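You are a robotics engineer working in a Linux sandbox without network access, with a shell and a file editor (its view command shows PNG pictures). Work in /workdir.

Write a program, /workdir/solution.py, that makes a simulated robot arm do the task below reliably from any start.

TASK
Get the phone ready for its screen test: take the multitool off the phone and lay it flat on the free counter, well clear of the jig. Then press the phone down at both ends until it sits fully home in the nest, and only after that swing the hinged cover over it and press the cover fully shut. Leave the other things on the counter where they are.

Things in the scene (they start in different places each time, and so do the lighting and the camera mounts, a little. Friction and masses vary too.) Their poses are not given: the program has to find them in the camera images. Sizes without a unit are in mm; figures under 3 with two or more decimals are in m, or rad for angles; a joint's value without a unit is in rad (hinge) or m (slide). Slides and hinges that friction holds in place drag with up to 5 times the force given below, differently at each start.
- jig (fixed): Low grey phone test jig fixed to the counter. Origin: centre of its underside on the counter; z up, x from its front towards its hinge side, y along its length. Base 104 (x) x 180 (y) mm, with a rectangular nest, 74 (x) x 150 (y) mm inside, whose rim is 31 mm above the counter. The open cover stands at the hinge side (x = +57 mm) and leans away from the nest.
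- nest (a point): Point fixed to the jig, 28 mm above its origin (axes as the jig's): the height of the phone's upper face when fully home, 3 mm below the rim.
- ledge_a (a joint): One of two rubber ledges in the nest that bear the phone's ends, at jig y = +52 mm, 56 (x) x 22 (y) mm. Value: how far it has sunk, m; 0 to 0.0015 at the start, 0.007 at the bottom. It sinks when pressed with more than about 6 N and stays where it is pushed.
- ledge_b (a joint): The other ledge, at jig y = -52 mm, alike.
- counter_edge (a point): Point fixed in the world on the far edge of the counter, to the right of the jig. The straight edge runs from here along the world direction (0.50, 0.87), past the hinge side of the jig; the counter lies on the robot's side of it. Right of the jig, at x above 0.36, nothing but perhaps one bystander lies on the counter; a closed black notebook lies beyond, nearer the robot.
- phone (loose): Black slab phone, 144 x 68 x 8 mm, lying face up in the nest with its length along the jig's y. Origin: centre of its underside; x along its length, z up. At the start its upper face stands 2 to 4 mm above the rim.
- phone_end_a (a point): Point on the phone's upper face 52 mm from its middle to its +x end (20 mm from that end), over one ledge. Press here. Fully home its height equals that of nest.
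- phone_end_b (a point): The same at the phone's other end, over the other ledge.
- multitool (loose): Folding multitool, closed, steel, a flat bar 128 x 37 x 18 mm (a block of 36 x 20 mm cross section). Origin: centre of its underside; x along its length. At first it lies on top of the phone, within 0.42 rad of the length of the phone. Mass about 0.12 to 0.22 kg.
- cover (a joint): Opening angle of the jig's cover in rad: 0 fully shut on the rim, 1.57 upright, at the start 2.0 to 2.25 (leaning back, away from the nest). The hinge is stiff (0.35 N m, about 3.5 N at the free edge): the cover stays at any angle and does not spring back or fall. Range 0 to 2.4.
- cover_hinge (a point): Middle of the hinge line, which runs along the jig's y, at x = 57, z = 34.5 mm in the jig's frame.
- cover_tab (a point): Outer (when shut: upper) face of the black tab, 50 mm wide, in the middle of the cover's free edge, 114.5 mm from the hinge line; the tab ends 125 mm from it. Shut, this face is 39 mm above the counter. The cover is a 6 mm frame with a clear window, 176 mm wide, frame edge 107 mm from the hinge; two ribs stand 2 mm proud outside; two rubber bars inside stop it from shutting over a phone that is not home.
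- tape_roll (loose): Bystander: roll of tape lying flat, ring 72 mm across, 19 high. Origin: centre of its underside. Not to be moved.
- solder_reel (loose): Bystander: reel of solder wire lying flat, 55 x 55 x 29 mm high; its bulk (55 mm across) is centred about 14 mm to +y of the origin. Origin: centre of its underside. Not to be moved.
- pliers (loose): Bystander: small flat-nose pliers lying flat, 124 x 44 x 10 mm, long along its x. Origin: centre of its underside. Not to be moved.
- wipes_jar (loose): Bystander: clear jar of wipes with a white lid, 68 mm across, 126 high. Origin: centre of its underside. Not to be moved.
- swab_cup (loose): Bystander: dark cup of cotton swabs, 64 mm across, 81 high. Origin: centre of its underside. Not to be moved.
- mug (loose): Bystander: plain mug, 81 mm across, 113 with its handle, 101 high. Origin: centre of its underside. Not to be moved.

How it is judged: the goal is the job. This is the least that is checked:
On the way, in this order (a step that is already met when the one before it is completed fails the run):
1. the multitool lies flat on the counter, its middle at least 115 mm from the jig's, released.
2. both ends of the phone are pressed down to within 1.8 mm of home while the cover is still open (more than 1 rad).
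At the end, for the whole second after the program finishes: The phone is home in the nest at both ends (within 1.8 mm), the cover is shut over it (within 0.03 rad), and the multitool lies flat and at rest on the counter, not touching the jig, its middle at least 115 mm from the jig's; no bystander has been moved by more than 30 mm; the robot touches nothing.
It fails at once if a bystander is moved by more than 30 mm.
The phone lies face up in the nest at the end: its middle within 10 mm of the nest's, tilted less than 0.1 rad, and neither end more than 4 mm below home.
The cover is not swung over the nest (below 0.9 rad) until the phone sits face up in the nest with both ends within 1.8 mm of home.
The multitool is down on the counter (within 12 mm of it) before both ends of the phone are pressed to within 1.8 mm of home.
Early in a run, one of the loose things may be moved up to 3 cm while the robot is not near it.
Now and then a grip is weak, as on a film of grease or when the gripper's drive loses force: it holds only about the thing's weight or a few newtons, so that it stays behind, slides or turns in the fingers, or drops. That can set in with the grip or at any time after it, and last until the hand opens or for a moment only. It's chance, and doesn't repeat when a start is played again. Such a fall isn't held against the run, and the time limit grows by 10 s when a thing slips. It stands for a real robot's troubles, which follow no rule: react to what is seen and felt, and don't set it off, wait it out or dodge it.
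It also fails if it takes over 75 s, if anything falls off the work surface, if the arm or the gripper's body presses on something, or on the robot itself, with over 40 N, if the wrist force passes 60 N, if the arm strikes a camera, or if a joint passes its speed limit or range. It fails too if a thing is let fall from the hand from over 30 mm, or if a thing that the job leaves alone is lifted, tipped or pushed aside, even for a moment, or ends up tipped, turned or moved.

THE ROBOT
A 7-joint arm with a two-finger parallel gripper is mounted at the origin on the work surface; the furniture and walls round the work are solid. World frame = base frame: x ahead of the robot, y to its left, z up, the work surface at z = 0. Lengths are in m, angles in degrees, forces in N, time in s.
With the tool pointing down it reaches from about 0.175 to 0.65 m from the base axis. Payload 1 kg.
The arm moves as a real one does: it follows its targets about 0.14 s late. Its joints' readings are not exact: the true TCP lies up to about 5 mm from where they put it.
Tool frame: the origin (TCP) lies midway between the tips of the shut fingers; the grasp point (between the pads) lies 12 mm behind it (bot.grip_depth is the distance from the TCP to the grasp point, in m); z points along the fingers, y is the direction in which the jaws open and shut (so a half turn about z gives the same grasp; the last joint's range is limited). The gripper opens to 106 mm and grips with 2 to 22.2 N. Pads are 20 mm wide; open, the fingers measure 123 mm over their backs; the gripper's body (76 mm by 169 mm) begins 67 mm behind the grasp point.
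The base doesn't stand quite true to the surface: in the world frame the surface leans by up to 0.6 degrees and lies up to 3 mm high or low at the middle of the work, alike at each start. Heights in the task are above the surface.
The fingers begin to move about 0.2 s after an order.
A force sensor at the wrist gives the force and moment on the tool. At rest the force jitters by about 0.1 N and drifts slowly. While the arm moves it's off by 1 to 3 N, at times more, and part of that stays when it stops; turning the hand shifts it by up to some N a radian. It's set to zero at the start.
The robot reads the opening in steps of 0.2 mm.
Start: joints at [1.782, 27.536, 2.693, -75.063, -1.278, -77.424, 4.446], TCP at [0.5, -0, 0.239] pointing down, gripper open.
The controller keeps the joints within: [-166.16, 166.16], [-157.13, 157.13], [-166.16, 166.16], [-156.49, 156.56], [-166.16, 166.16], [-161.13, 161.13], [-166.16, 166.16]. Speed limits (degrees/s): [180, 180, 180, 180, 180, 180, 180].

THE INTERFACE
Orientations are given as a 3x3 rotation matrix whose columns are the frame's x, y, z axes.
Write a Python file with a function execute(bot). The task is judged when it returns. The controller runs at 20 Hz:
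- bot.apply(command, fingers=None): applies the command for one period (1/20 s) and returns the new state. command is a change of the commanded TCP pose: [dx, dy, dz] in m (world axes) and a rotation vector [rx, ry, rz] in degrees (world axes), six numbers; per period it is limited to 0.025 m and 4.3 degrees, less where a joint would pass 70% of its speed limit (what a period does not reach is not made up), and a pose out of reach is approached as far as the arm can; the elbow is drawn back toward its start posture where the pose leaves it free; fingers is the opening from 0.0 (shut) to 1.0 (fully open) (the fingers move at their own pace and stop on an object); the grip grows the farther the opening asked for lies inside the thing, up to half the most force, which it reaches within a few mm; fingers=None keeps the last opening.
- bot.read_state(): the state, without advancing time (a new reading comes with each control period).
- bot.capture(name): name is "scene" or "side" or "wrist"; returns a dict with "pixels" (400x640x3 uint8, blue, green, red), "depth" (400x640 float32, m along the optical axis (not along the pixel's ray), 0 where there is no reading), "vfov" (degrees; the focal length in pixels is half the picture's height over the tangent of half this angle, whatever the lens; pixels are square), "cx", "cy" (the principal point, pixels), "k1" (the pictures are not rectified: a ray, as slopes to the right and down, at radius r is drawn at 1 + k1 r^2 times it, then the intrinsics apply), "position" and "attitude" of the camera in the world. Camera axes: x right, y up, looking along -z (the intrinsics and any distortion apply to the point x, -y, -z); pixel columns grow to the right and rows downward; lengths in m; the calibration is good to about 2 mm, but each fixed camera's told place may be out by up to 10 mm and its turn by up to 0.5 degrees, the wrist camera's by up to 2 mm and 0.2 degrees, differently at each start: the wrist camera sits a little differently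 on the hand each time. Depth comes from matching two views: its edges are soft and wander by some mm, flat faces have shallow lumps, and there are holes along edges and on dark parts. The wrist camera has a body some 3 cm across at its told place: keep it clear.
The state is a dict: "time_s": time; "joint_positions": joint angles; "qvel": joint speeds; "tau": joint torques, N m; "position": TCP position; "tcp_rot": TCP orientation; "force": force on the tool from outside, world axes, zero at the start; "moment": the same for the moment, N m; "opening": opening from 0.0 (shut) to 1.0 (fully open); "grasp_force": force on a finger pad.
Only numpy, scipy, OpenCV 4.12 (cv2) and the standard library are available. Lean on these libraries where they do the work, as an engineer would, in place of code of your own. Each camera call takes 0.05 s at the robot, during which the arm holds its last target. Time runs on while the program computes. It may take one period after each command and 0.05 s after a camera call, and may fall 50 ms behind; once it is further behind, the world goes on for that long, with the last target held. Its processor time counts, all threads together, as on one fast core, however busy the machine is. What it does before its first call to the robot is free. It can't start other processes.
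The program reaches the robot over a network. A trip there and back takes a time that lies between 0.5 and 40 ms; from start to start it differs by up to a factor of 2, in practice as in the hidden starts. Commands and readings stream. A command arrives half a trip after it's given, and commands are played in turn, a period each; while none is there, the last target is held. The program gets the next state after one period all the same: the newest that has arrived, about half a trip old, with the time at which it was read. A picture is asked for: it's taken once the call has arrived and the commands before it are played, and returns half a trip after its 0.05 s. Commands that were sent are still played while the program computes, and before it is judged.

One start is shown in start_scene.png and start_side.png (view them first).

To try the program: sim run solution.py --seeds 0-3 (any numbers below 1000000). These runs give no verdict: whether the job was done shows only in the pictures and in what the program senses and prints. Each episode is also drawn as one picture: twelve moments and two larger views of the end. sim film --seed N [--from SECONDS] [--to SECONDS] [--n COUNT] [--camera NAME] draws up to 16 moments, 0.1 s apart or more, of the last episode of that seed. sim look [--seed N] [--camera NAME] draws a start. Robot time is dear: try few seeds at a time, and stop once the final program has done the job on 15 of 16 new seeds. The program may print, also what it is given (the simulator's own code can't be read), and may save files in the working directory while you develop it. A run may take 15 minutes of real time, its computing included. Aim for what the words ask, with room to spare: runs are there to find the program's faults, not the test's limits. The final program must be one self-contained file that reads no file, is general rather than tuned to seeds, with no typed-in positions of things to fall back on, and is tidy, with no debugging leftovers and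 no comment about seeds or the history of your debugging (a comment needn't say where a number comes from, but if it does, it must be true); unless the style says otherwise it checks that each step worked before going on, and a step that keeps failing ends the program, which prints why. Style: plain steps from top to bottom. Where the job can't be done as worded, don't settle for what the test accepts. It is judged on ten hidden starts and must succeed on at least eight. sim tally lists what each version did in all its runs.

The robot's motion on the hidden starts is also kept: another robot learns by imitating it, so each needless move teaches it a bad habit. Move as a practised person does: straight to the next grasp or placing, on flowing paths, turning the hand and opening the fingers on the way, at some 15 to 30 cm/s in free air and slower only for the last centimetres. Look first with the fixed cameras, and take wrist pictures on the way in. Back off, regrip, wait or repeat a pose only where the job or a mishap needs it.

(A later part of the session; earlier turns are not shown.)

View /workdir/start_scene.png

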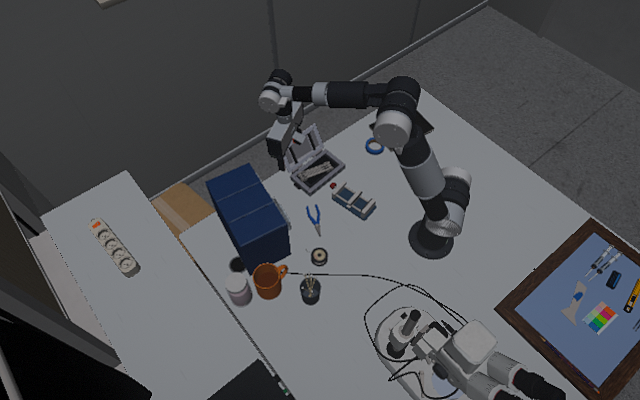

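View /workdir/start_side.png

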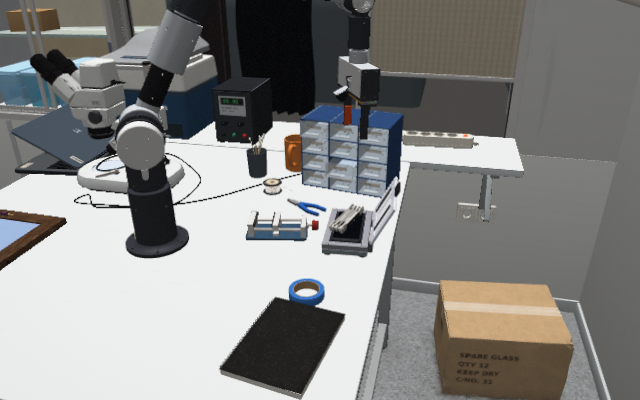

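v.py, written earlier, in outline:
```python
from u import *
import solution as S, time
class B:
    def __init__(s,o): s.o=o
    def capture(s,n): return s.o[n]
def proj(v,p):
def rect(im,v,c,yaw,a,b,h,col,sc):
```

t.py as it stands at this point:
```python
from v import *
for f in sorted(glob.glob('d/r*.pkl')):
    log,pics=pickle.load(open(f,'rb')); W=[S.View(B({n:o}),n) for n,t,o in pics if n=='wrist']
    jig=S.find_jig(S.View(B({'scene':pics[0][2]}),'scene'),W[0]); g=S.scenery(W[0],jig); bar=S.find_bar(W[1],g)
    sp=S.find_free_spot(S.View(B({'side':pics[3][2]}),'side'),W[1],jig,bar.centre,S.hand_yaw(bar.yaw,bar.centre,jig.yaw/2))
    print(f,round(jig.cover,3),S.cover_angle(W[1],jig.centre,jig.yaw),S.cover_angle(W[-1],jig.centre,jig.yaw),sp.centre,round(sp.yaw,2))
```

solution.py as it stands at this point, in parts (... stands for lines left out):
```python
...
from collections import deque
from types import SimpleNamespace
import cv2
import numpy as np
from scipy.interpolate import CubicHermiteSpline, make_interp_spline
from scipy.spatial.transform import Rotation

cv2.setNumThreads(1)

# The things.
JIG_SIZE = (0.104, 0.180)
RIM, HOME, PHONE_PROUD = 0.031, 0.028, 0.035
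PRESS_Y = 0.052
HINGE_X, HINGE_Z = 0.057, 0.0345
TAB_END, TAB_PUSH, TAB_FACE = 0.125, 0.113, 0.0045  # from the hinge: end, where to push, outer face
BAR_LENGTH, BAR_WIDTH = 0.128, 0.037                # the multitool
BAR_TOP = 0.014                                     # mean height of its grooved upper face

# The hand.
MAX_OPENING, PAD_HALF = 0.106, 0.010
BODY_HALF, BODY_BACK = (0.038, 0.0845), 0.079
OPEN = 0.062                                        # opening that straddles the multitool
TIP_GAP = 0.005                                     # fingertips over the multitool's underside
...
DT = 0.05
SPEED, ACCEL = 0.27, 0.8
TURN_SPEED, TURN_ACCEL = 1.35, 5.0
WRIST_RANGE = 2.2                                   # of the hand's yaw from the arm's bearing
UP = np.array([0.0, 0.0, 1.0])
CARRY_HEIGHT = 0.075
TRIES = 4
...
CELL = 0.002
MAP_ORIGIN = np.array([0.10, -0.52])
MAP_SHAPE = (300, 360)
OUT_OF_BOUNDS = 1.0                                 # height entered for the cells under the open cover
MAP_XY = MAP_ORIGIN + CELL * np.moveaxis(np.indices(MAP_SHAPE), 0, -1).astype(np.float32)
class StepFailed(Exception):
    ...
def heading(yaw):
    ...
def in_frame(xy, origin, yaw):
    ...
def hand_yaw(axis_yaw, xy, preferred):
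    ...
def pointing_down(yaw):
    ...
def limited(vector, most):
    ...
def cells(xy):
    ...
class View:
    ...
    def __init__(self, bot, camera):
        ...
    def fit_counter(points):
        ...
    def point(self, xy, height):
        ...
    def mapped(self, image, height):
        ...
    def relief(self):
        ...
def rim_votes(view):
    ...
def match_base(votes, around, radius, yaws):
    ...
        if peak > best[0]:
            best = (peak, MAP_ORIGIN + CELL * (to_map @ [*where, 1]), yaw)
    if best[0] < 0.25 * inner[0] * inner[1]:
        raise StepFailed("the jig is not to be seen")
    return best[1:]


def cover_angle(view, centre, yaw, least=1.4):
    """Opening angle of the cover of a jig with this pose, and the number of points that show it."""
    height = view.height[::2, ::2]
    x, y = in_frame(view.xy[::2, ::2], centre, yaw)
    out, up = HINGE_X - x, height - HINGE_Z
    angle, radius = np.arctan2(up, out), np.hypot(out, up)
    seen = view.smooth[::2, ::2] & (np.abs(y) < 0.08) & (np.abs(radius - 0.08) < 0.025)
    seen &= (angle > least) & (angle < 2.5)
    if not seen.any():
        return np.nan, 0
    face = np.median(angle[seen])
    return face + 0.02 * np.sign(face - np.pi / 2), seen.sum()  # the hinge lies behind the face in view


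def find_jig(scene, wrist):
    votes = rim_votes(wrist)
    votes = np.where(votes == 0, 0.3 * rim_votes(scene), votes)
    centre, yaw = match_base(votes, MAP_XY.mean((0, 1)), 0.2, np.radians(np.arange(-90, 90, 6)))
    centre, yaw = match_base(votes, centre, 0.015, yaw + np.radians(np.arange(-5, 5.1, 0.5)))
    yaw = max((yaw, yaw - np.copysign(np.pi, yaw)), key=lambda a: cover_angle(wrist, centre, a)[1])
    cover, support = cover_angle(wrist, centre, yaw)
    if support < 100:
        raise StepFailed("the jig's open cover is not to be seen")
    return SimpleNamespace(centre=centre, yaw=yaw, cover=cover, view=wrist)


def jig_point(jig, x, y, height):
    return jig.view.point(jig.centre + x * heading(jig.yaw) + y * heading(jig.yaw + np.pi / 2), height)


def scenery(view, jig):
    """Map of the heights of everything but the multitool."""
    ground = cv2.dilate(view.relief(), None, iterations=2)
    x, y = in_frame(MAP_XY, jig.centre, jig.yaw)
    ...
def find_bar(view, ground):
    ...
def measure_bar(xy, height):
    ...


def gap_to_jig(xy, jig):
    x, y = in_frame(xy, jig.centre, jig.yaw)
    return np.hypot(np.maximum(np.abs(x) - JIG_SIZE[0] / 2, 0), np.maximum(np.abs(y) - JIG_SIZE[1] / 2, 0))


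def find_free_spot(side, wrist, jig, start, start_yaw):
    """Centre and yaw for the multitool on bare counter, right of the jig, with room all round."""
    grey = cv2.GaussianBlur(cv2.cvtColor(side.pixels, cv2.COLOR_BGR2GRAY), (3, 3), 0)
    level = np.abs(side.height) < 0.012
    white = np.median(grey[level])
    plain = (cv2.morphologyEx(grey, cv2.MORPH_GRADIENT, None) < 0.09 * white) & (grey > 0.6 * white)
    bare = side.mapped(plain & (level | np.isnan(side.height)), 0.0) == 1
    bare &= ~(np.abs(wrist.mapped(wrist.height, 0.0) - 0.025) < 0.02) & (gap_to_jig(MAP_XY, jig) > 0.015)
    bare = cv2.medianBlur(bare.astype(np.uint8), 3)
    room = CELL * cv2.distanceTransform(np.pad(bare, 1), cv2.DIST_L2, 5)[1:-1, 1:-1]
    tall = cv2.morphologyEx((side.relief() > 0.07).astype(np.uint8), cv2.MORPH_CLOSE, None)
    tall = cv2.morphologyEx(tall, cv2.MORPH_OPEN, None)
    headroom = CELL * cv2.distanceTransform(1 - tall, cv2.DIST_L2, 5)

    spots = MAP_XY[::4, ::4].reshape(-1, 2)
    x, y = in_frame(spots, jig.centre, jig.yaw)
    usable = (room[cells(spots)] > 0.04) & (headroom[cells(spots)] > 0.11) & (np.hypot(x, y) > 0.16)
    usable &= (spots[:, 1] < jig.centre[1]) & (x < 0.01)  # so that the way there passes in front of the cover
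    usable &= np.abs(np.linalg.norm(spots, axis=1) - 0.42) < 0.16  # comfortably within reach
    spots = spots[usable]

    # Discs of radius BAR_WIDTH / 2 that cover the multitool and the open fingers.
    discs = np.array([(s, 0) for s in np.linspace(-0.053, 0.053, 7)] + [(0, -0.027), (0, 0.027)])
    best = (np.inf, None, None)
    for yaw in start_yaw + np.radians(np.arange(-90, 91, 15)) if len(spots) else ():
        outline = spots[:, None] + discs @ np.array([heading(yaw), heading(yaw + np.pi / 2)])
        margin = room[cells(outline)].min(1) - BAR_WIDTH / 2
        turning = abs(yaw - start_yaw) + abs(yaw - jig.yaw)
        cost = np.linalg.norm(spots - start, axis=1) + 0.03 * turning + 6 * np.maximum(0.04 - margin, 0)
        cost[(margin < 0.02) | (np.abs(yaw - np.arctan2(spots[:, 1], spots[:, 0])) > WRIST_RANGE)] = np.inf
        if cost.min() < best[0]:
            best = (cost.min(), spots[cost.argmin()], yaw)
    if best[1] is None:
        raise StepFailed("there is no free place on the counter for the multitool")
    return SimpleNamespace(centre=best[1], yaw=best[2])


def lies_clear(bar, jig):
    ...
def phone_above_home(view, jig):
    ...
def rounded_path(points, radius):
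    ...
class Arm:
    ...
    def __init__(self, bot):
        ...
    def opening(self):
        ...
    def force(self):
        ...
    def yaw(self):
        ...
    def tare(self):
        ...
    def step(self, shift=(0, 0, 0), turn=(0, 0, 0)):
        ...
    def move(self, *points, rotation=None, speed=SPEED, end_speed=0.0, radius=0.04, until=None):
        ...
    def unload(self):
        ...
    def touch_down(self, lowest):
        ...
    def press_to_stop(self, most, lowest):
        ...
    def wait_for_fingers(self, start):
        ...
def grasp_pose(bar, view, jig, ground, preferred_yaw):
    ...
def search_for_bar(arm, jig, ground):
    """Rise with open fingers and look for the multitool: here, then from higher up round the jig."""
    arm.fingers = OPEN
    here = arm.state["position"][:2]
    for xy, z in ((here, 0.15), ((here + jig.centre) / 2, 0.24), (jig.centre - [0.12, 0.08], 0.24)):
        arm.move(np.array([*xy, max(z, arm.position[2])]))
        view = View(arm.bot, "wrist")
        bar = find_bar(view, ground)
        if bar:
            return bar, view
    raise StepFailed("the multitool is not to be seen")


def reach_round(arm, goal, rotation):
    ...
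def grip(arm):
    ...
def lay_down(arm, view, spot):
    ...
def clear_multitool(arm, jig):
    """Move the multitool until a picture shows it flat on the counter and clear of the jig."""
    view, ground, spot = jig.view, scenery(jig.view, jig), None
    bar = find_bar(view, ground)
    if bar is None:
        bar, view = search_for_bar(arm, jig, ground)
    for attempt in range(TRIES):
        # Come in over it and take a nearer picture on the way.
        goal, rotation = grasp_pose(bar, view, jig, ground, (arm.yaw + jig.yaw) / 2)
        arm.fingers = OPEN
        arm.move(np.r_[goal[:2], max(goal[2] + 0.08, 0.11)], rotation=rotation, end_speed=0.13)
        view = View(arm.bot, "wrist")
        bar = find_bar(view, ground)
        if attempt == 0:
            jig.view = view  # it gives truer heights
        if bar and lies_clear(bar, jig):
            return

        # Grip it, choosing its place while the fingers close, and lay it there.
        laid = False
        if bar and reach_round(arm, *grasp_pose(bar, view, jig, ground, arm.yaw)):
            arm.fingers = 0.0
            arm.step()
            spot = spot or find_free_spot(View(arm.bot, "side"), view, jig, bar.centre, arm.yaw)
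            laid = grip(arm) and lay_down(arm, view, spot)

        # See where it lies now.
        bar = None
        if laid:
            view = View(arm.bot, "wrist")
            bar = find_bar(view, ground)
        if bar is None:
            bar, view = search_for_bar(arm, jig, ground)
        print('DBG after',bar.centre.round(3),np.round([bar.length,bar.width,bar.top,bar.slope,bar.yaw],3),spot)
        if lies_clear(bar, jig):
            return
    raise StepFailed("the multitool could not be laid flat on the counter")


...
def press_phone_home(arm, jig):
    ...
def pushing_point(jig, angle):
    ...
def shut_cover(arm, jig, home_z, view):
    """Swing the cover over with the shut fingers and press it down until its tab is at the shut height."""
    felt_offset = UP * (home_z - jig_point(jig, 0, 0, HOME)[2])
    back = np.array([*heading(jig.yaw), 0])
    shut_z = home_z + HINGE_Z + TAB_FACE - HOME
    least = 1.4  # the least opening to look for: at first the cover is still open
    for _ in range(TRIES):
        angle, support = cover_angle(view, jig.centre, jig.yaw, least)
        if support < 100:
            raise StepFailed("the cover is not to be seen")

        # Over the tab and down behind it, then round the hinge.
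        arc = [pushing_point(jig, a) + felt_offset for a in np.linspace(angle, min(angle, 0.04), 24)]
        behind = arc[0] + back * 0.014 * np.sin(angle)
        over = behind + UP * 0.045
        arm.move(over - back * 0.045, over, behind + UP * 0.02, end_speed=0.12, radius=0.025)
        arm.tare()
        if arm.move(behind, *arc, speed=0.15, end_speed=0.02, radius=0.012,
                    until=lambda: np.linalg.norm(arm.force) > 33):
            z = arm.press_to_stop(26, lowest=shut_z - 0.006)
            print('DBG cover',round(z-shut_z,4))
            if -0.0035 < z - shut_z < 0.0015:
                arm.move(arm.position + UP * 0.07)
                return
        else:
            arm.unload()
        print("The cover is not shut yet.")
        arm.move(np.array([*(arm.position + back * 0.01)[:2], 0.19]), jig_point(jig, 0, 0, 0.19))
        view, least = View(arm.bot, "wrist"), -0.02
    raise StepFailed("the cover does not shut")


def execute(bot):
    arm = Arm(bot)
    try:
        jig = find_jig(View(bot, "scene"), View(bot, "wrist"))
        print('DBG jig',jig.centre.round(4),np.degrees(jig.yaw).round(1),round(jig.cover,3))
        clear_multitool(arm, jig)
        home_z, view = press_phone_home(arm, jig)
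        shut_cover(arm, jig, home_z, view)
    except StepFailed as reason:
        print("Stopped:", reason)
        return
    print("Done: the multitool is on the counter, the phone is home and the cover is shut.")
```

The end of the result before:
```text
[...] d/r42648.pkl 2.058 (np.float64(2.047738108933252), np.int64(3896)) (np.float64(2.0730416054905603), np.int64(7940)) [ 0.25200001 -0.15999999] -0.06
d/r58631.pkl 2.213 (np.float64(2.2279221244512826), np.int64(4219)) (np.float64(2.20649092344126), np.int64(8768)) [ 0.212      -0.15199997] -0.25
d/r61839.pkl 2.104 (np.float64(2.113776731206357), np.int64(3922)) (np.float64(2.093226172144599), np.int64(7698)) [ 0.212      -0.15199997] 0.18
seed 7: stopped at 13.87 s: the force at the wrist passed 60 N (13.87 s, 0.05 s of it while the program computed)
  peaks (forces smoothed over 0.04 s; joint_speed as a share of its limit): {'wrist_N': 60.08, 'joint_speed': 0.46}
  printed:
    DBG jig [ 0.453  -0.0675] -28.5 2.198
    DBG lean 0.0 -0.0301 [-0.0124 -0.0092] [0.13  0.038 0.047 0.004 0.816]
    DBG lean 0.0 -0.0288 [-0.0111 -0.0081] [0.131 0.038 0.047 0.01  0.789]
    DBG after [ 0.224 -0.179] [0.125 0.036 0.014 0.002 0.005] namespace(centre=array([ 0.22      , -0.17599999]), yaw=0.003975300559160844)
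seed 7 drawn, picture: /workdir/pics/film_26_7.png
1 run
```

```bash
cd /workdir; sed -i 's/\[0,0,38.\]/[0,0,39.5]/; s/st\[.force.\]=st\[.force.\]\*0+\[0,0,39.5\]/st["force"]=st["force"]+[0,0,33.]/' hook2.txt; ./go 7 hook2.txt
cat > t.py <<'E'
from v import *
src=open('solution.py').read(); M={}; exec(src.replace("    spots = MAP_XY[::4","    global DB; DB=(bare,tall,headroom)\n    spots = MAP_XY[::4"),M); ims=[]
for f in sorted(glob.glob('d/r*.pkl')):
    log,pics=pickle.load(open(f,'rb')); W=[S.View(B({n:o}),n) for n,t,o in pics if n=='wrist']
    jig=S.find_jig(S.View(B({'scene':pics[0][2]}),'scene'),W[0]); g=S.scenery(W[0],jig); bar=S.find_bar(W[1],g)
    sp=M['find_free_spot'](S.View(B({'side':pics[3][2]}),'side'),W[1],jig,bar.centre,S.hand_yaw(bar.yaw,bar.centre,jig.yaw/2))
    b,t,h=M['DB']; im=np.dstack([b*200,b*200*(h>.11),t*255]).astype('u1')
    for s in np.linspace(-.064,.064,40): im[S.cells(sp.centre+s*S.heading(sp.yaw))]=255
    im[S.gap_to_jig(S.MAP_XY,jig)==0]|=np.array([0,90,0],'u1')
    ims.append(im[::-1,::-1])
cv2.imwrite('a.png',cv2.resize(np.vstack([np.hstack(ims[i:i+3]) for i in (0,3,6)]),None,fx=1.5,fy=1.5))
E
python3 t.py
```

View /workdir/a.png

```text
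seed 7: ran (20.77 s, 0.05 s of it while the program computed)
  peaks (forces smoothed over 0.04 s; joint_speed as a share of its limit): {'wrist_N': 29.24, 'joint_speed': 0.46}
  printed:
    DBG jig [ 0.453  -0.0675] -28.5 2.198
    DBG lean 0.0 -0.0301 [-0.0124 -0.0092] [0.13  0.038 0.047 0.004 0.816]
    DBG lean 0.0 -0.0288 [-0.0111 -0.0081] [0.131 0.038 0.047 0.01  0.789]
    DBG after [ 0.224 -0.179] [0.125 0.036 0.014 0.002 0.005] namespace(centre=array([ 0.22      , -0.17599999]), yaw=0.003975300559160844)
    DBG press [0.0343 0.0358] 0.0275 0.0058 (2.1944710912432646, 8553)
    The phone is not home yet.
    DBG press [0.0298 0.0288] 0.0275 0.0005 (2.201163819846896, 10768)
    The cover is not shut yet.
    DBG cover -0.0009
    Done: the multitool is on the counter, the phone is home and the cover is shut.
    LOG 16181 t=19.5
seed 7 drawn, picture: /workdir/pics/film_27_7.png
1 run
```

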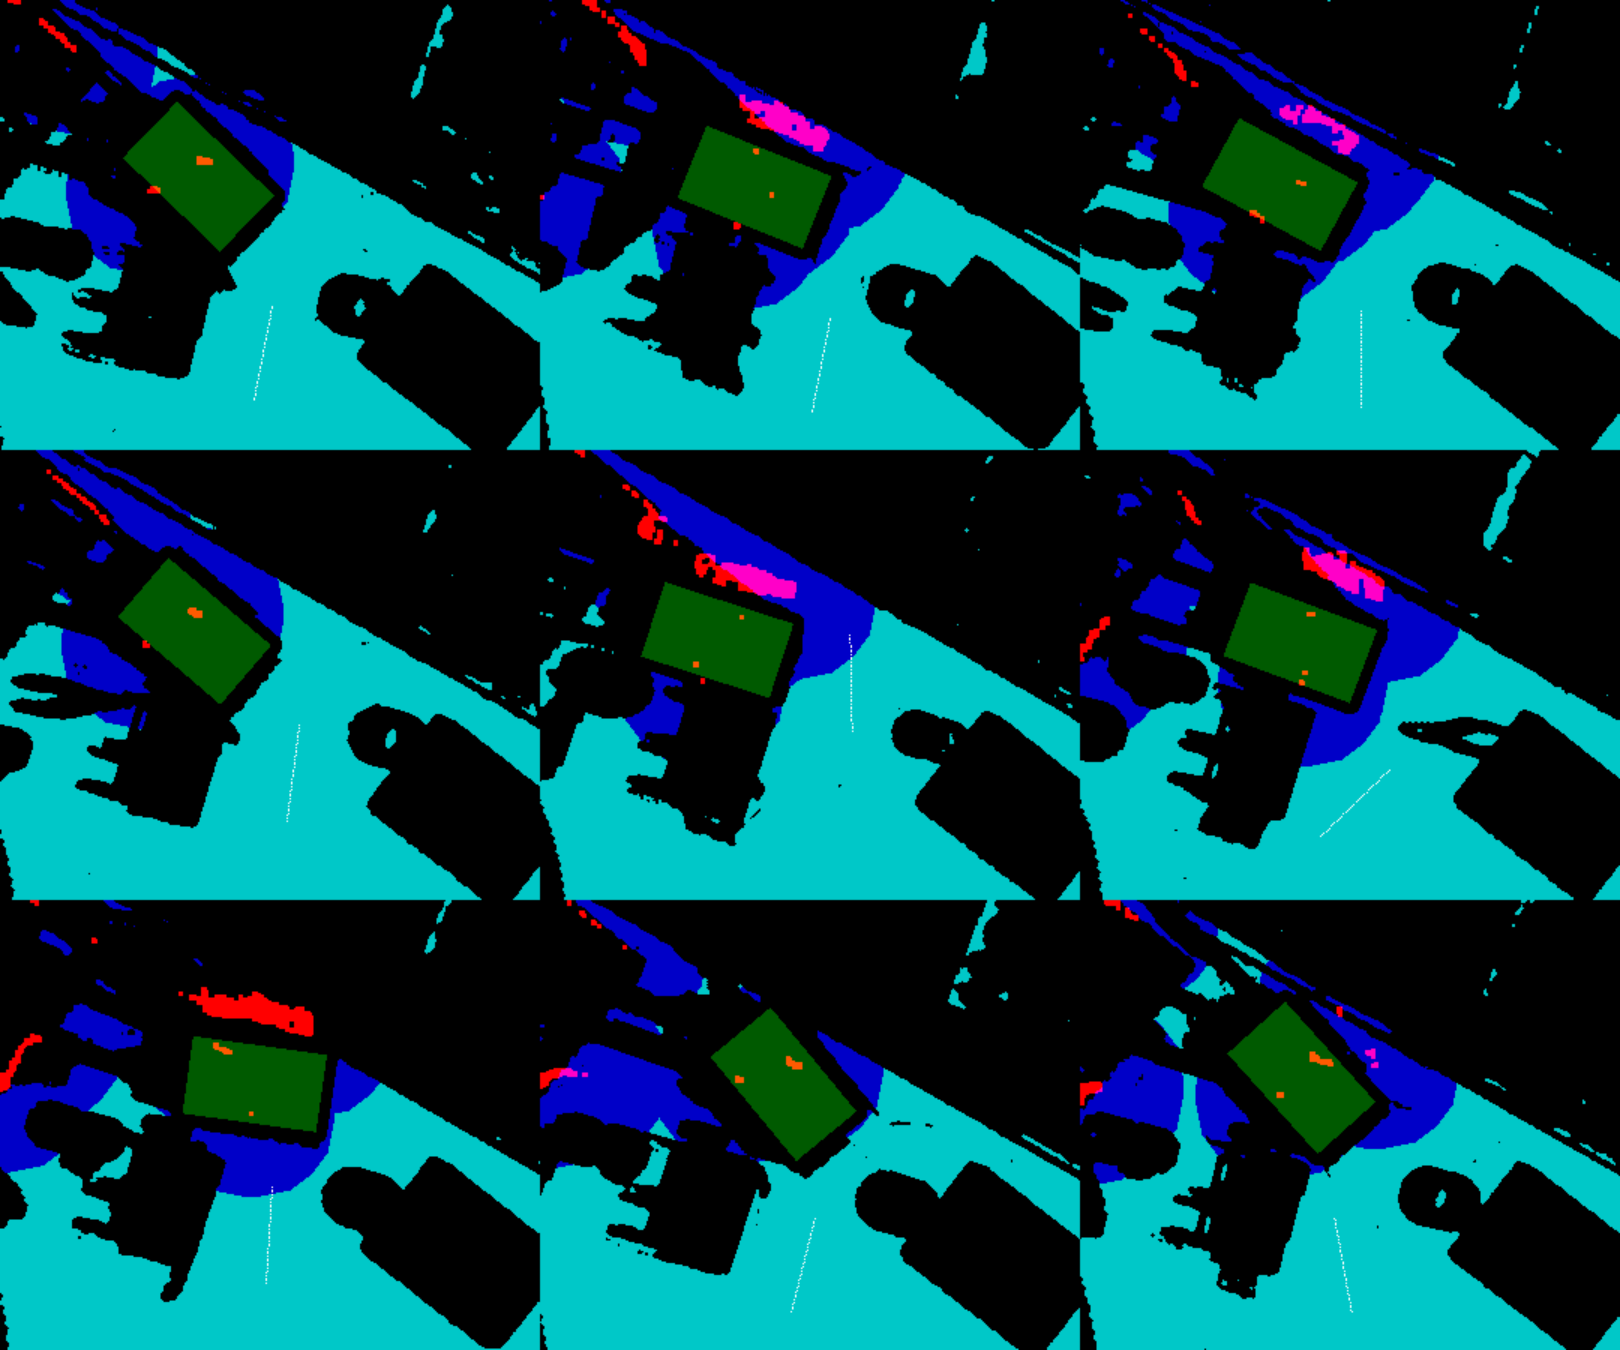

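```bash
cd /workdir; python3 - <<'E'
import re
s=open('solution.py').read()
def rep(a,b):
    global s
    assert s.count(a)==1,a
    s=s.replace(a,b)
s=''.join(l for l in s.splitlines(True) if 'DBG' not in l)
rep("cv2.medianBlur(bare.astype(np.uint8), 3)","cv2.medianBlur(bare.astype(np.uint8), 5)")
s=re.sub(r"np\.array\(\[\*(xy|arm\.position|\(arm)([^\n]*?)\]\)(?=[,)])",lambda m:m.group(0),s)
rep("arm.move(np.array([*xy, max(z, arm.position[2])]))","arm.move(np.r_[xy, max(z, arm.position[2])])")
rep("np.array([*(arm.position + back * 0.01)[:2], 0.19])","np.r_[(arm.position + back * 0.01)[:2], 0.19]")
rep('''        if bar and lies_clear(bar, jig):
            return
''','''        if bar and lies_clear(bar, jig):
            return bar
''')
rep('''        if lies_clear(bar, jig):
            return
''','''        if lies_clear(bar, jig):
            return bar
''')
rep('''                arm.move(arm.position + UP * 0.07)
                return
''','''                arm.move(arm.position + UP * 0.07)
                return
''')
a=s.index("def execute")
s=s[:a]+'''# ---------------------------------------------------------------- the job

def execute(bot):
    arm = Arm(bot)
    try:
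        jig = find_jig(View(bot, "scene"), View(bot, "wrist"))

        bar = clear_multitool(arm, jig)
        print(f"The multitool lies flat on the counter, {np.linalg.norm(bar.centre - jig.centre):.2f} m from the jig.")

        home_z, view = press_phone_home(arm, jig)
        print("The phone is home at both ends.")

        shut_cover(arm, jig, home_z, view)
        print("The cover is shut.")
    except StepFailed as reason:
        print("Stopped:", reason)
'''
rep('''JIG_SIZE = (0.104, 0.180)
RIM, HOME, PHONE_PROUD = 0.031, 0.028, 0.035
PRESS_Y = 0.052
''','''JIG_SIZE = (0.104, 0.180)
RIM = 0.031
HOME, PHONE_PROUD = 0.028, 0.035                    # the phone's face when home, and at its highest
PRESS_Y = 0.052
''')
rep('''def find_jig(scene, wrist):
''','''def find_jig(scene, wrist):
    """The jig's pose and its cover's angle. The fixed camera fills in what the fingers hide."""
''')
rep('''def jig_point(jig, x, y, height):
''','''def jig_point(jig, x, y, height):
    """World point for a point given in the jig's frame."""
''')
rep('''    """Centre and yaw for the multitool on bare counter, right of the jig, with room all round."""
''','''    """Centre and yaw for the multitool on bare counter, right of the jig, with room all round."""
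    # Bare counter is level, light and without edges; the hand's body also needs room from tall things.
''')
rep("def cover_angle(view, centre, yaw, least=1.4):","def cover_angle(view, centre, yaw, least=STILL_OPEN):")
rep("    least = 1.4  # the least opening to look for: at first the cover is still open\n","    least = STILL_OPEN\n")
rep("BAR_LENGTH, BAR_WIDTH = 0.128","STILL_OPEN = 1.4                                    # least angle at which to look for the open cover\nBAR_LENGTH, BAR_WIDTH = 0.128")
open('solution.py','w').write(s)
E
cat solution.py; awk 'length>120' solution.py
```

```text
"""Clear the multitool off the phone, press the phone home and shut the jig's cover.

Lengths are in m, angles in rad, forces in N. A "height" is measured from the counter.
"""
from collections import deque
from types import SimpleNamespace

import cv2
import numpy as np
from scipy.interpolate import CubicHermiteSpline, make_interp_spline
from scipy.spatial.transform import Rotation

cv2.setNumThreads(1)

# The things.
JIG_SIZE = (0.104, 0.180)
RIM = 0.031
HOME, PHONE_PROUD = 0.028, 0.035                    # the phone's face when home, and at its highest
PRESS_Y = 0.052
HINGE_X, HINGE_Z = 0.057, 0.0345
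TAB_END, TAB_PUSH, TAB_FACE = 0.125, 0.113, 0.0045  # from the hinge: end, where to push, outer face
STILL_OPEN = 1.4                                    # least angle at which to look for the open cover
BAR_LENGTH, BAR_WIDTH = 0.128, 0.037                # the multitool
BAR_TOP = 0.014                                     # mean height of its grooved upper face

# The hand.
MAX_OPENING, PAD_HALF = 0.106, 0.010
BODY_HALF, BODY_BACK = (0.038, 0.0845), 0.079
OPEN = 0.062                                        # opening that straddles the multitool
TIP_GAP = 0.005                                     # fingertips over the multitool's underside

# The motion.
DT = 0.05
SPEED, ACCEL = 0.27, 0.8
TURN_SPEED, TURN_ACCEL = 1.35, 5.0
WRIST_RANGE = 2.2                                   # of the hand's yaw from the arm's bearing
UP = np.array([0.0, 0.0, 1.0])
CARRY_HEIGHT = 0.075
TRIES = 4

# A map of the counter within the arm's reach; rows run along x, columns along y.
CELL = 0.002
MAP_ORIGIN = np.array([0.10, -0.52])
MAP_SHAPE = (300, 360)
OUT_OF_BOUNDS = 1.0                                 # height entered for the cells under the open cover
MAP_XY = MAP_ORIGIN + CELL * np.moveaxis(np.indices(MAP_SHAPE), 0, -1).astype(np.float32)


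class StepFailed(Exception):
    """A step of the job cannot be completed."""


# ---------------------------------------------------------------- geometry

def heading(yaw):
    return np.array([np.cos(yaw), np.sin(yaw)])


def in_frame(xy, origin, yaw):
    """Coordinates of world points along and across the direction `yaw`."""
    d = xy - origin
    return d @ heading(yaw), d @ heading(yaw + np.pi / 2)


def hand_yaw(axis_yaw, xy, preferred):
    """Of the two yaws that lay the hand along an axis at `xy`, the nearer one within the wrist's range."""
    bearing, spare = np.arctan2(xy[1], xy[0]), WRIST_RANGE - np.pi / 2
    preferred = np.clip(preferred, bearing - spare, bearing + spare)
    return preferred + (axis_yaw - preferred + np.pi / 2) % np.pi - np.pi / 2


def pointing_down(yaw):
    return Rotation.from_euler("xz", [np.pi, yaw])


def limited(vector, most):
    return vector * min(1.0, most / max(np.linalg.norm(vector), 1e-12))


def cells(xy):
    """Index into the map for world points."""
    ij = np.clip(np.rint((xy - MAP_ORIGIN) / CELL).astype(int), 0, np.array(MAP_SHAPE) - 1)
    return ij[..., 0], ij[..., 1]


# ---------------------------------------------------------------- seeing

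class View:
    """One picture as points (xy, height) over the counter plane that is fitted in it."""

    rays = {}

    def __init__(self, bot, camera):
        shot = bot.capture(camera)
        self.pixels, depth = shot["pixels"], shot["depth"]
        self.eye, self.attitude = shot["position"], shot["attitude"]
        self.focal = depth.shape[0] / 2 / np.tan(np.radians(shot["vfov"]) / 2)
        self.centre, self.k1 = np.array([shot["cx"], shot["cy"]]), shot["k1"]
        if camera not in View.rays:
            drawn = ((np.dstack(np.indices(depth.shape)[::-1]) - self.centre) / self.focal).astype(np.float32)
            ray = drawn
            for _ in range(3):
                ray = drawn / (1 + np.float32(self.k1) * (ray[..., :1] ** 2 + ray[..., 1:] ** 2))
            View.rays[camera] = np.dstack([ray[..., 0], -ray[..., 1], -np.ones_like(depth)])
        points = cv2.transform(View.rays[camera] * depth[..., None], np.c_[self.attitude, self.eye])
        self.xy = points[..., :2]
        self.plane = self.fit_counter(points[::5, ::5][depth[::5, ::5] > 0])
        self.height = cv2.transform(points, np.array([[*-self.plane[:2], 1, -self.plane[2]]]))
        self.height[depth == 0] = np.nan
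        self.smooth = cv2.morphologyEx(np.where(depth > 0, depth, cv2.dilate(depth, None)),
                                       cv2.MORPH_GRADIENT, None) < 0.05 * depth

    @staticmethod
    def fit_counter(points):
        near = np.all(np.abs(points - [0.4, -0.15, 0.0]) < [0.35, 0.4, 0.04], axis=1)
        if near.sum() < 200:
            raise StepFailed("the counter is not in the picture")
        terms, z = np.c_[points[near, :2], np.ones(near.sum())], points[near, 2]
        plane = np.array([0.0, 0.0, np.percentile(z, 35)])
        for band in (0.010, 0.007, 0.005, 0.004):
            flat = np.abs(terms @ plane - z) < band
            plane = np.linalg.lstsq(terms[flat], z[flat], rcond=None)[0]
        return plane

    def point(self, xy, height):
        """World point at a height above the counter."""
        return np.array([*xy, xy @ self.plane[:2] + self.plane[2] + height])

    def mapped(self, image, height):
        """What `image` shows along the rays through the map's cells at a height; NaN if unseen."""
        lift = np.array([[1, 0, 0], [0, 1, 0], [*self.plane[:2], self.plane[2] + height]])
        lift[:, 2] -= self.eye
        x, y, z = cv2.split(cv2.transform(MAP_XY.astype(np.float32), self.attitude.T @ lift))
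        x, y = -x / z, y / z
        r2 = x * x + y * y
        scale = np.where((r2 < 2) & (z < 0), self.focal * (1 + self.k1 * r2), 1e6)
        u, v = (x * scale + self.centre[0]).astype(np.float32), (y * scale + self.centre[1]).astype(np.float32)
        return cv2.remap(image.astype(np.float32), u, v, cv2.INTER_NEAREST, borderValue=np.nan)

    def relief(self):
        """Map of the greatest height seen in each cell, leaving out what is as high as the arm."""
        use = self.smooth & (self.height > 0.004) & (self.height < 0.13)
        top = np.zeros(MAP_SHAPE, np.float32)
        np.maximum.at(top, cells(self.xy[use]), self.height[use])
        return top


def rim_votes(view):
    """Map that is +1 where something is level with the jig's rim, -1 where there is less."""
    height = view.mapped(view.height, RIM)
    return (np.abs(height - RIM) < 0.009).astype(np.float32) - (height < RIM - 0.009)


def match_base(votes, around, radius, yaws):
    """Centre and yaw of the rectangle of the jig's size that best explains the votes."""
    votes = cv2.GaussianBlur(votes, (0, 0), 1.0)
    size = 2 * int((radius + 0.11) / CELL) + 1
    inner = tuple(int(side / CELL) | 1 for side in JIG_SIZE[::-1])
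    outer = (inner[0] + 8, inner[1] + 8)
    best = (-np.inf, None, None)
    for yaw in yaws:
        axes = np.c_[heading(yaw + np.pi / 2), heading(yaw)]
        to_map = np.c_[axes, (around - MAP_ORIGIN) / CELL - axes.sum(1) * (size // 2)]
        patch = cv2.warpAffine(votes, to_map[::-1], (size, size), flags=cv2.INTER_LINEAR | cv2.WARP_INVERSE_MAP)
        score = (2 * cv2.boxFilter(patch, -1, inner, normalize=False, borderType=cv2.BORDER_CONSTANT)
                 - cv2.boxFilter(patch, -1, outer, normalize=False, borderType=cv2.BORDER_CONSTANT))
        _, peak, _, where = cv2.minMaxLoc(score)
        if peak > best[0]:
            best = (peak, MAP_ORIGIN + CELL * (to_map @ [*where, 1]), yaw)
    if best[0] < 0.25 * inner[0] * inner[1]:
        raise StepFailed("the jig is not to be seen")
    return best[1:]


def cover_angle(view, centre, yaw, least=STILL_OPEN):
    """Opening angle of the cover of a jig with this pose, and the number of points that show it."""
    height = view.height[::2, ::2]
    x, y = in_frame(view.xy[::2, ::2], centre, yaw)
    out, up = HINGE_X - x, height - HINGE_Z
    angle, radius = np.arctan2(up, out), np.hypot(out, up)
    seen = view.smooth[::2, ::2] & (np.abs(y) < 0.08) & (np.abs(radius - 0.08) < 0.025)
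    seen &= (angle > least) & (angle < 2.5)
    if not seen.any():
        return np.nan, 0
    face = np.median(angle[seen])
    return face + 0.02 * np.sign(face - np.pi / 2), seen.sum()  # the hinge lies behind the face in view


def find_jig(scene, wrist):
    """The jig's pose and its cover's angle. The fixed camera fills in what the fingers hide."""
    votes = rim_votes(wrist)
    votes = np.where(votes == 0, 0.3 * rim_votes(scene), votes)
    centre, yaw = match_base(votes, MAP_XY.mean((0, 1)), 0.2, np.radians(np.arange(-90, 90, 6)))
    centre, yaw = match_base(votes, centre, 0.015, yaw + np.radians(np.arange(-5, 5.1, 0.5)))
    yaw = max((yaw, yaw - np.copysign(np.pi, yaw)), key=lambda a: cover_angle(wrist, centre, a)[1])
    cover, support = cover_angle(wrist, centre, yaw)
    if support < 100:
        raise StepFailed("the jig's open cover is not to be seen")
    return SimpleNamespace(centre=centre, yaw=yaw, cover=cover, view=wrist)


def jig_point(jig, x, y, height):
    """World point for a point given in the jig's frame."""
    return jig.view.point(jig.centre + x * heading(jig.yaw) + y * heading(jig.yaw + np.pi / 2), height)


def scenery(view, jig):
    """Map of the heights of everything but the multitool."""
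    ground = cv2.dilate(view.relief(), None, iterations=2)
    x, y = in_frame(MAP_XY, jig.centre, jig.yaw)
    ground[(np.abs(x) < JIG_SIZE[0] / 2 + 0.006) & (np.abs(y) < JIG_SIZE[1] / 2 + 0.006)] = RIM
    ground[(x > HINGE_X) & (x < HINGE_X + 0.09) & (np.abs(y) < 0.095)] = OUT_OF_BOUNDS
    return ground


def find_bar(view, ground):
    """The multitool, as a steel-coloured bar that stands out of the scenery; None if there is none."""
    _, saturation, value = cv2.split(cv2.cvtColor(view.pixels, cv2.COLOR_BGR2HSV))
    use = view.smooth & (view.height > 0.008) & (view.height < 0.085) & (saturation < 90) & (value > 50)
    xy, height = view.xy[use], view.height[use]
    raised = height > ground[cells(xy)] + 0.008
    xy, height = xy[raised], height[raised]
    mask = np.zeros(MAP_SHAPE, np.uint8)
    mask[cells(xy)] = 1
    mask = cv2.morphologyEx(mask, cv2.MORPH_CLOSE, None, iterations=2)
    mask = cv2.morphologyEx(mask, cv2.MORPH_OPEN, None, iterations=2)
    _, labels, stats, _ = cv2.connectedComponentsWithStats(mask)
    label_of = labels[cells(xy)]
    for label in 1 + np.argsort(-stats[1:, cv2.CC_STAT_AREA])[:4]:
        bar = measure_bar(xy[label_of == label], height[label_of == label])
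        if bar and 0.075 < bar.length < 0.145 and 0.014 < bar.width < 0.050:
            return bar
    return None


def measure_bar(xy, height):
    """Middle, size, direction, slope and height of the upper face of a bar-shaped set of points."""
    if len(xy) < 150:
        return None
    dx, dy, *middle = cv2.fitLine(xy, cv2.DIST_L2, 0, 0.01, 0.01).ravel()
    along, _ = in_frame(xy, middle, np.arctan2(dy, dx))
    face = np.ones(len(xy), bool)
    for _ in range(3):
        line = np.polyfit(along[face], height[face], 1)
        face = height > np.polyval(line, along) - 0.005
    centre, (length, width), degrees = cv2.minAreaRect(xy[face])
    if length < width:
        length, width, degrees = width, length, degrees + 90
    centre, yaw = np.array(centre), np.radians(degrees)
    slope, top = np.polyfit(in_frame(xy[face], centre, yaw)[0], height[face], 1)
    return SimpleNamespace(centre=centre, yaw=yaw, length=length, width=width, top=top, slope=np.arctan(slope))


def gap_to_jig(xy, jig):
    x, y = in_frame(xy, jig.centre, jig.yaw)
    return np.hypot(np.maximum(np.abs(x) - JIG_SIZE[0] / 2, 0), np.maximum(np.abs(y) - JIG_SIZE[1] / 2, 0))


def find_free_spot(side, wrist, jig, start, start_yaw):
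    """Centre and yaw for the multitool on bare counter, right of the jig, with room all round."""
    # Bare counter is level, light and without edges; the hand's body also needs room from tall things.
    grey = cv2.GaussianBlur(cv2.cvtColor(side.pixels, cv2.COLOR_BGR2GRAY), (3, 3), 0)
    level = np.abs(side.height) < 0.012
    white = np.median(grey[level])
    plain = (cv2.morphologyEx(grey, cv2.MORPH_GRADIENT, None) < 0.09 * white) & (grey > 0.6 * white)
    bare = side.mapped(plain & (level | np.isnan(side.height)), 0.0) == 1
    bare &= ~(np.abs(wrist.mapped(wrist.height, 0.0) - 0.025) < 0.02) & (gap_to_jig(MAP_XY, jig) > 0.015)
    bare = cv2.medianBlur(bare.astype(np.uint8), 5)
    room = CELL * cv2.distanceTransform(np.pad(bare, 1), cv2.DIST_L2, 5)[1:-1, 1:-1]
    tall = cv2.morphologyEx((side.relief() > 0.07).astype(np.uint8), cv2.MORPH_CLOSE, None)
    tall = cv2.morphologyEx(tall, cv2.MORPH_OPEN, None)
    headroom = CELL * cv2.distanceTransform(1 - tall, cv2.DIST_L2, 5)

    spots = MAP_XY[::4, ::4].reshape(-1, 2)
    x, y = in_frame(spots, jig.centre, jig.yaw)
    usable = (room[cells(spots)] > 0.04) & (headroom[cells(spots)] > 0.11) & (np.hypot(x, y) > 0.16)
    usable &= (spots[:, 1] < jig.centre[1]) & (x < 0.01)  # so that the way there passes in front of the cover
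    usable &= np.abs(np.linalg.norm(spots, axis=1) - 0.42) < 0.16  # comfortably within reach
    spots = spots[usable]

    # Discs of radius BAR_WIDTH / 2 that cover the multitool and the open fingers.
    discs = np.array([(s, 0) for s in np.linspace(-0.053, 0.053, 7)] + [(0, -0.027), (0, 0.027)])
    best = (np.inf, None, None)
    for yaw in start_yaw + np.radians(np.arange(-90, 91, 15)) if len(spots) else ():
        outline = spots[:, None] + discs @ np.array([heading(yaw), heading(yaw + np.pi / 2)])
        margin = room[cells(outline)].min(1) - BAR_WIDTH / 2
        turning = abs(yaw - start_yaw) + abs(yaw - jig.yaw)
        cost = np.linalg.norm(spots - start, axis=1) + 0.03 * turning + 6 * np.maximum(0.04 - margin, 0)
        cost[(margin < 0.02) | (np.abs(yaw - np.arctan2(spots[:, 1], spots[:, 0])) > WRIST_RANGE)] = np.inf
        if cost.min() < best[0]:
            best = (cost.min(), spots[cost.argmin()], yaw)
    if best[1] is None:
        raise StepFailed("there is no free place on the counter for the multitool")
    return SimpleNamespace(centre=best[1], yaw=best[2])


def lies_clear(bar, jig):
    """Whether the multitool lies flat on the counter and well clear of the jig."""
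    axis = bar.centre + np.outer(np.linspace(-0.5, 0.5, 9) * BAR_LENGTH, heading(bar.yaw))
    return (bar.length > 0.11 and bar.width > 0.028 and abs(bar.top - BAR_TOP) < 0.004 and abs(bar.slope) < 0.04
            and np.linalg.norm(bar.centre - jig.centre) > 0.14 and gap_to_jig(axis, jig).min() > 0.038)


def phone_above_home(view, jig):
    """How far the phone's face stands above home at the higher end in view, judged against the rim."""
    x, y = in_frame(view.xy, jig.centre, jig.yaw)
    level = np.abs(view.height - RIM) < 0.009
    x, y, height = x[level], y[level], view.height[level]
    excess = []
    for end in (-PRESS_Y, PRESS_Y):
        near = np.abs(y - end) < 0.012
        face, rim = height[near & (np.abs(x) < 0.025)], height[near & (np.abs(np.abs(x) - 0.045) < 0.003)]
        if min(len(face), len(rim)) > 20:
            excess.append(np.median(face) - np.median(rim) + RIM - HOME)
    return max(excess, default=np.inf)


# ---------------------------------------------------------------- moving

def rounded_path(points, radius):
    """Distances along, and points on, the line through `points` with its corners rounded off."""
    path = [points[0]]
    t = np.linspace(0, 1, 12)[:, None]
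    for corner, following in zip(points[1:], points[2:]):
        enter = corner + limited(path[-1] - corner, radius)
        leave = corner + limited(0.6 * (following - corner), radius)
        path.extend((1 - t) ** 2 * enter + 2 * t * (1 - t) * corner + t ** 2 * leave)
    path = np.array(path + [points[-1]])
    along = np.r_[0, np.cumsum(np.linalg.norm(np.diff(path, axis=0), axis=1) + 1e-7)]
    even = np.linspace(0, along[-1], 4 + int(along[-1] / 0.003))
    return even, make_interp_spline(along, path, k=1)(even)


class Arm:
    """Keeps the commanded pose and takes it along smooth paths."""

    def __init__(self, bot):
        self.bot = bot
        self.state = bot.read_state()
        self.position = self.state["position"].copy()
        self.rotation = Rotation.from_matrix(self.state["tcp_rot"])
        self.velocity = np.zeros(3)
        self.fingers = MAX_OPENING
        self.forces = deque([self.state["force"]], maxlen=5)
        self.zero = np.zeros(3)

    @property
    def opening(self):
        return self.state["opening"] * MAX_OPENING

    @property
    def force(self):
        return self.state["force"] - self.zero

    @property
    def yaw(self):
        x_axis = self.rotation.apply([1, 0, 0])
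        return np.arctan2(x_axis[1], x_axis[0])

    def tare(self):
        self.zero = np.median(self.forces, axis=0)

    def step(self, shift=(0, 0, 0), turn=(0, 0, 0)):
        self.position = self.position + shift
        self.rotation = Rotation.from_rotvec(turn) * self.rotation
        self.velocity = np.array(shift) / DT
        self.state = self.bot.apply([*shift, *np.degrees(turn)], self.fingers / MAX_OPENING)
        self.forces.append(self.state["force"])

    def move(self, *points, rotation=None, speed=SPEED, end_speed=0.0, radius=0.04, until=None):
        """Flow through `points`, turning to `rotation` on the way. False if `until` broke the move off."""
        lead = [self.position + 0.1 * self.velocity] if np.linalg.norm(self.velocity) > 0.05 else []
        along, path = rounded_path([self.position, *lead, *points], radius)
        length = along[-1]
        turn = np.zeros(3) if rotation is None else (rotation * self.rotation.inv()).as_rotvec()
        metres_per_rad = length / max(np.linalg.norm(turn), 1e-6)

        # The fastest speeds that the bends, the turning of the hand and the acceleration allow.
        bend = np.linalg.norm(np.diff(path, 2, axis=0), axis=1) / along[1] ** 2
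        most = np.r_[np.linalg.norm(self.velocity), np.sqrt(1.5 * ACCEL / (bend + 1e-6)), end_speed]
        most = np.minimum(most, min(speed, TURN_SPEED * metres_per_rad))
        accel = min(ACCEL, TURN_ACCEL * metres_per_rad)
        pace = np.sqrt((most ** 2 + 2 * accel * np.abs(along[:, None] - along)).min(1))
        times = np.r_[0, np.cumsum(2 * along[1] / (pace[1:] + pace[:-1]))]
        ticks = np.linspace(0, times[-1], int(np.ceil(times[-1] / DT)) + 1)
        stations = CubicHermiteSpline(times, along, pace)(ticks)

        for point, share in zip(make_interp_spline(along, path, k=1)(stations[1:]), np.diff(stations) / length):
            self.step(point - self.position, share * turn)
            if until and until():
                return False
            if np.linalg.norm(self.force) > 40 and self.force @ self.velocity < 0:
                self.unload()
                raise StepFailed("the hand ran into something")
        return True

    def unload(self):
        """Take the target back to where the hand is, so that it stops and no longer pushes."""
        self.step(limited(self.state["position"] - self.position, 0.02))
        self.velocity = np.zeros(3)

    def touch_down(self, lowest):
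        """Creep down until something is felt."""
        while self.force[2] < 3.5 and self.state["position"][2] > lowest:
            self.step(-UP * 0.012 * DT)
        self.step(UP * (self.state["position"][2] - self.position[2]))
        self.velocity = np.zeros(3)

    def press_to_stop(self, most, lowest):
        """Push down on something that yields until it is felt to bottom out; gives the z reached."""
        touched, drag = None, 0.0
        for _ in range(int(6 / DT)):
            z, force = self.state["position"][2], self.force[2]
            if touched is None and force > 3.5:
                touched = z
            sunk = 0.0 if touched is None else touched - z
            if 0.001 < sunk < 0.003:
                drag = max(drag, force)
            enough = min(most, drag + 9) if drag and sunk > 0.003 else most
            if force > enough or z < lowest:
                break
            self.step(-UP * DT * min(0.02, 0.0007 * (enough + 5 - force)))
        self.velocity = np.zeros(3)
        return self.state["position"][2]

    def wait_for_fingers(self, start):
        """Hold still until the fingers have left the opening `start` and come to rest."""
        for _ in range(int(1.5 / DT)):
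            before = self.opening
            self.step()
            if abs(self.opening - start) > 0.003 and abs(self.opening - before) < 0.001:
                return


# ---------------------------------------------------------------- the multitool

def grasp_pose(bar, view, jig, ground, preferred_yaw):
    """Pose that straddles the multitool near its middle, with the hand clear of the cover."""
    yaw = hand_yaw(bar.yaw, bar.centre, preferred_yaw)
    slope = bar.slope * np.cos(yaw - bar.yaw) if abs(bar.slope) > 0.06 else 0.0

    # The place along it, nearest to the middle, where both fingertips have room.
    tips = np.array([(i * PAD_HALF, j * across) for i in (-1, 0, 1) for j in (-1, 1) for across in (0.022, 0.038)])
    tips = tips @ np.array([heading(yaw), heading(yaw + np.pi / 2)])
    places = []
    for shift in np.linspace(-0.03, 0.03, 13):
        xy, height = bar.centre + shift * heading(yaw), bar.top - BAR_TOP + TIP_GAP + shift * slope
        below = ground[cells(xy + tips)]
        places.append((max(below[below < OUT_OF_BOUNDS].max(initial=0) - height, 0) + 0.1 * abs(shift), xy, height))
    point = view.point(*min(places, key=lambda place: place[0])[1:])

    # Lean away from the cover as little as will do.
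    upright = pointing_down(yaw) * Rotation.from_euler("y", slope)
    corners = np.array([(i * BODY_HALF[0], j * BODY_HALF[1], -BODY_BACK) for i in (-1, 1) for j in (-1, 1)])
    for lean in np.radians(np.arange(0, 15, 2)):
        rotation = upright * Rotation.from_euler("x", -np.sign(np.sin(yaw - jig.yaw)) * lean)
        goal = point + UP * 0.02 * np.sin(lean)
        body = goal + rotation.apply(corners) - jig_point(jig, HINGE_X, 0, HINGE_Z)
        x, y = in_frame(body[:, :2], 0, jig.yaw)
        if y.min() > 0.1 or y.max() < -0.1 or np.max(x * np.sin(jig.cover) + body[:, 2] * np.cos(jig.cover)) < -0.011:
            break
    return goal, rotation


def search_for_bar(arm, jig, ground):
    """Rise with open fingers and look for the multitool: here, then from higher up round the jig."""
    arm.fingers = OPEN
    here = arm.state["position"][:2]
    for xy, z in ((here, 0.15), ((here + jig.centre) / 2, 0.24), (jig.centre - [0.12, 0.08], 0.24)):
        arm.move(np.r_[xy, max(z, arm.position[2])])
        view = View(arm.bot, "wrist")
        bar = find_bar(view, ground)
        if bar:
            return bar, view
    raise StepFailed("the multitool is not to be seen")


def reach_round(arm, goal, rotation):
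    """Lower the open fingers to either side of the multitool. False if they land on something."""
    arm.tare()
    if arm.move(goal + UP * 0.045, goal, rotation=rotation, speed=0.16, radius=0.02, until=lambda: arm.force[2] > 10):
        return True
    arm.unload()
    print("The fingers met something on the way down.")
    return False


def grip(arm):
    """Wait for the closing fingers. False, with the fingers open again, if they do not hold the multitool."""
    arm.wait_for_fingers(OPEN)
    if 0.028 < arm.opening < 0.045:
        return True
    arm.fingers = OPEN
    arm.wait_for_fingers(arm.opening)
    print("The fingers did not close on the multitool's width.")
    return False


def lay_down(arm, view, spot):
    """Carry the multitool to the spot, set it down, let go and rise. False if it slips out on the way."""
    down = view.point(spot.centre, TIP_GAP)
    carry_z = max(arm.position[2] + 0.035, view.point(spot.centre, CARRY_HEIGHT)[2])
    if not arm.move(np.r_[arm.position[:2], carry_z], np.r_[spot.centre, carry_z], down + UP * 0.004,
                    rotation=pointing_down(hand_yaw(spot.yaw, spot.centre, arm.yaw)), end_speed=0.012,
                    until=lambda: arm.opening < 0.012):
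        print("The multitool slipped from the fingers.")
        return False
    arm.tare()
    arm.touch_down(lowest=down[2] - 0.01)
    arm.fingers = OPEN
    arm.wait_for_fingers(arm.opening)
    arm.move(down + UP * 0.05, end_speed=0.18)
    return True


def clear_multitool(arm, jig):
    """Move the multitool until a picture shows it flat on the counter and clear of the jig."""
    view, ground, spot = jig.view, scenery(jig.view, jig), None
    bar = find_bar(view, ground)
    if bar is None:
        bar, view = search_for_bar(arm, jig, ground)
    for attempt in range(TRIES):
        # Come in over it and take a nearer picture on the way.
        goal, rotation = grasp_pose(bar, view, jig, ground, (arm.yaw + jig.yaw) / 2)
        arm.fingers = OPEN
        arm.move(np.r_[goal[:2], max(goal[2] + 0.08, 0.11)], rotation=rotation, end_speed=0.13)
        view = View(arm.bot, "wrist")
        bar = find_bar(view, ground)
        if attempt == 0:
            jig.view = view  # it gives truer heights
        if bar and lies_clear(bar, jig):
            return bar

        # Grip it, choosing its place while the fingers close, and lay it there.
        laid = False
        if bar and reach_round(arm, *grasp_pose(bar, view, jig, ground, arm.yaw)):
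            arm.fingers = 0.0
            arm.step()
            spot = spot or find_free_spot(View(arm.bot, "side"), view, jig, bar.centre, arm.yaw)
            laid = grip(arm) and lay_down(arm, view, spot)

        # See where it lies now.
        bar = None
        if laid:
            view = View(arm.bot, "wrist")
            bar = find_bar(view, ground)
        if bar is None:
            bar, view = search_for_bar(arm, jig, ground)
        if lies_clear(bar, jig):
            return bar
    raise StepFailed("the multitool could not be laid flat on the counter")


# ---------------------------------------------------------------- the phone

def press_phone_home(arm, jig):
    """Press both ends of the phone down. Gives the z at which home was felt and the picture that confirms it."""
    arm.fingers = 0.0
    behind_cover = pushing_point(jig, jig.cover)[:2]
    for most in (37, 44, 44):
        ends = [jig_point(jig, 0, y, PHONE_PROUD + 0.003) for y in (-PRESS_Y, PRESS_Y)]
        ends.sort(key=lambda end: np.linalg.norm(end - arm.position))
        bottoms = []
        for end, lift in zip(ends, (CARRY_HEIGHT - PHONE_PROUD, 0.014)):
            over = end + UP * lift
            arm.move(np.r_[arm.position[:2], max(arm.position[2], over[2])], over, end,
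                     rotation=pointing_down(jig.yaw), end_speed=0.02, radius=0.025)
            arm.tare()
            bottoms.append(arm.press_to_stop(most, lowest=end[2] - 0.02))

        # Look at it on the way up to the cover.
        arm.move(end + UP * 0.03, np.r_[end[:2] + 0.15 * (behind_cover - end[:2]), end[2] + 0.062], end_speed=0.2)
        view = View(arm.bot, "wrist")
        if np.ptp(bottoms) < 0.002 and phone_above_home(view, jig) < 0.0015:
            return np.mean(bottoms), view
        print("The phone is not home yet.")
    raise StepFailed("the phone does not go home in the nest")


# ---------------------------------------------------------------- the cover

def pushing_point(jig, angle):
    """Where the upright, shut fingers are when they bear on the back of the tab at this angle."""
    leans_back = angle > np.pi / 2
    radius = TAB_END if leans_back else TAB_PUSH
    overlap = TAB_END - TAB_PUSH + 0.012 * (angle - np.pi / 2) if leans_back else 0.0
    x = HINGE_X - radius * np.cos(angle) + TAB_FACE * np.sin(angle) + PAD_HALF
    return jig_point(jig, x, 0, HINGE_Z + radius * np.sin(angle) + TAB_FACE * np.cos(angle) - overlap)


def shut_cover(arm, jig, home_z, view):
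    """Swing the cover over with the shut fingers and press it down until its tab is at the shut height."""
    felt_offset = UP * (home_z - jig_point(jig, 0, 0, HOME)[2])
    back = np.array([*heading(jig.yaw), 0])
    shut_z = home_z + HINGE_Z + TAB_FACE - HOME
    least = STILL_OPEN
    for _ in range(TRIES):
        angle, support = cover_angle(view, jig.centre, jig.yaw, least)
        if support < 100:
            raise StepFailed("the cover is not to be seen")

        # Over the tab and down behind it, then round the hinge.
        arc = [pushing_point(jig, a) + felt_offset for a in np.linspace(angle, min(angle, 0.04), 24)]
        behind = arc[0] + back * 0.014 * np.sin(angle)
        over = behind + UP * 0.045
        arm.move(over - back * 0.045, over, behind + UP * 0.02, end_speed=0.12, radius=0.025)
        arm.tare()
        if arm.move(behind, *arc, speed=0.15, end_speed=0.02, radius=0.012,
                    until=lambda: np.linalg.norm(arm.force) > 33):
            z = arm.press_to_stop(26, lowest=shut_z - 0.006)
            if -0.0035 < z - shut_z < 0.0015:
                arm.move(arm.position + UP * 0.07)
                return
        else:
            arm.unload()
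        print("The cover is not shut yet.")
        arm.move(np.r_[(arm.position + back * 0.01)[:2], 0.19], jig_point(jig, 0, 0, 0.19))
        view, least = View(arm.bot, "wrist"), -0.02
    raise StepFailed("the cover does not shut")


# ---------------------------------------------------------------- the job

def execute(bot):
    arm = Arm(bot)
    try:
        jig = find_jig(View(bot, "scene"), View(bot, "wrist"))

        bar = clear_multitool(arm, jig)
        print(f"The multitool lies flat on the counter, {np.linalg.norm(bar.centre - jig.centre):.2f} m from the jig.")

        home_z, view = press_phone_home(arm, jig)
        print("The phone is home at both ends.")

        shut_cover(arm, jig, home_z, view)
        print("The cover is shut.")
    except StepFailed as reason:
        print("Stopped:", reason)
```

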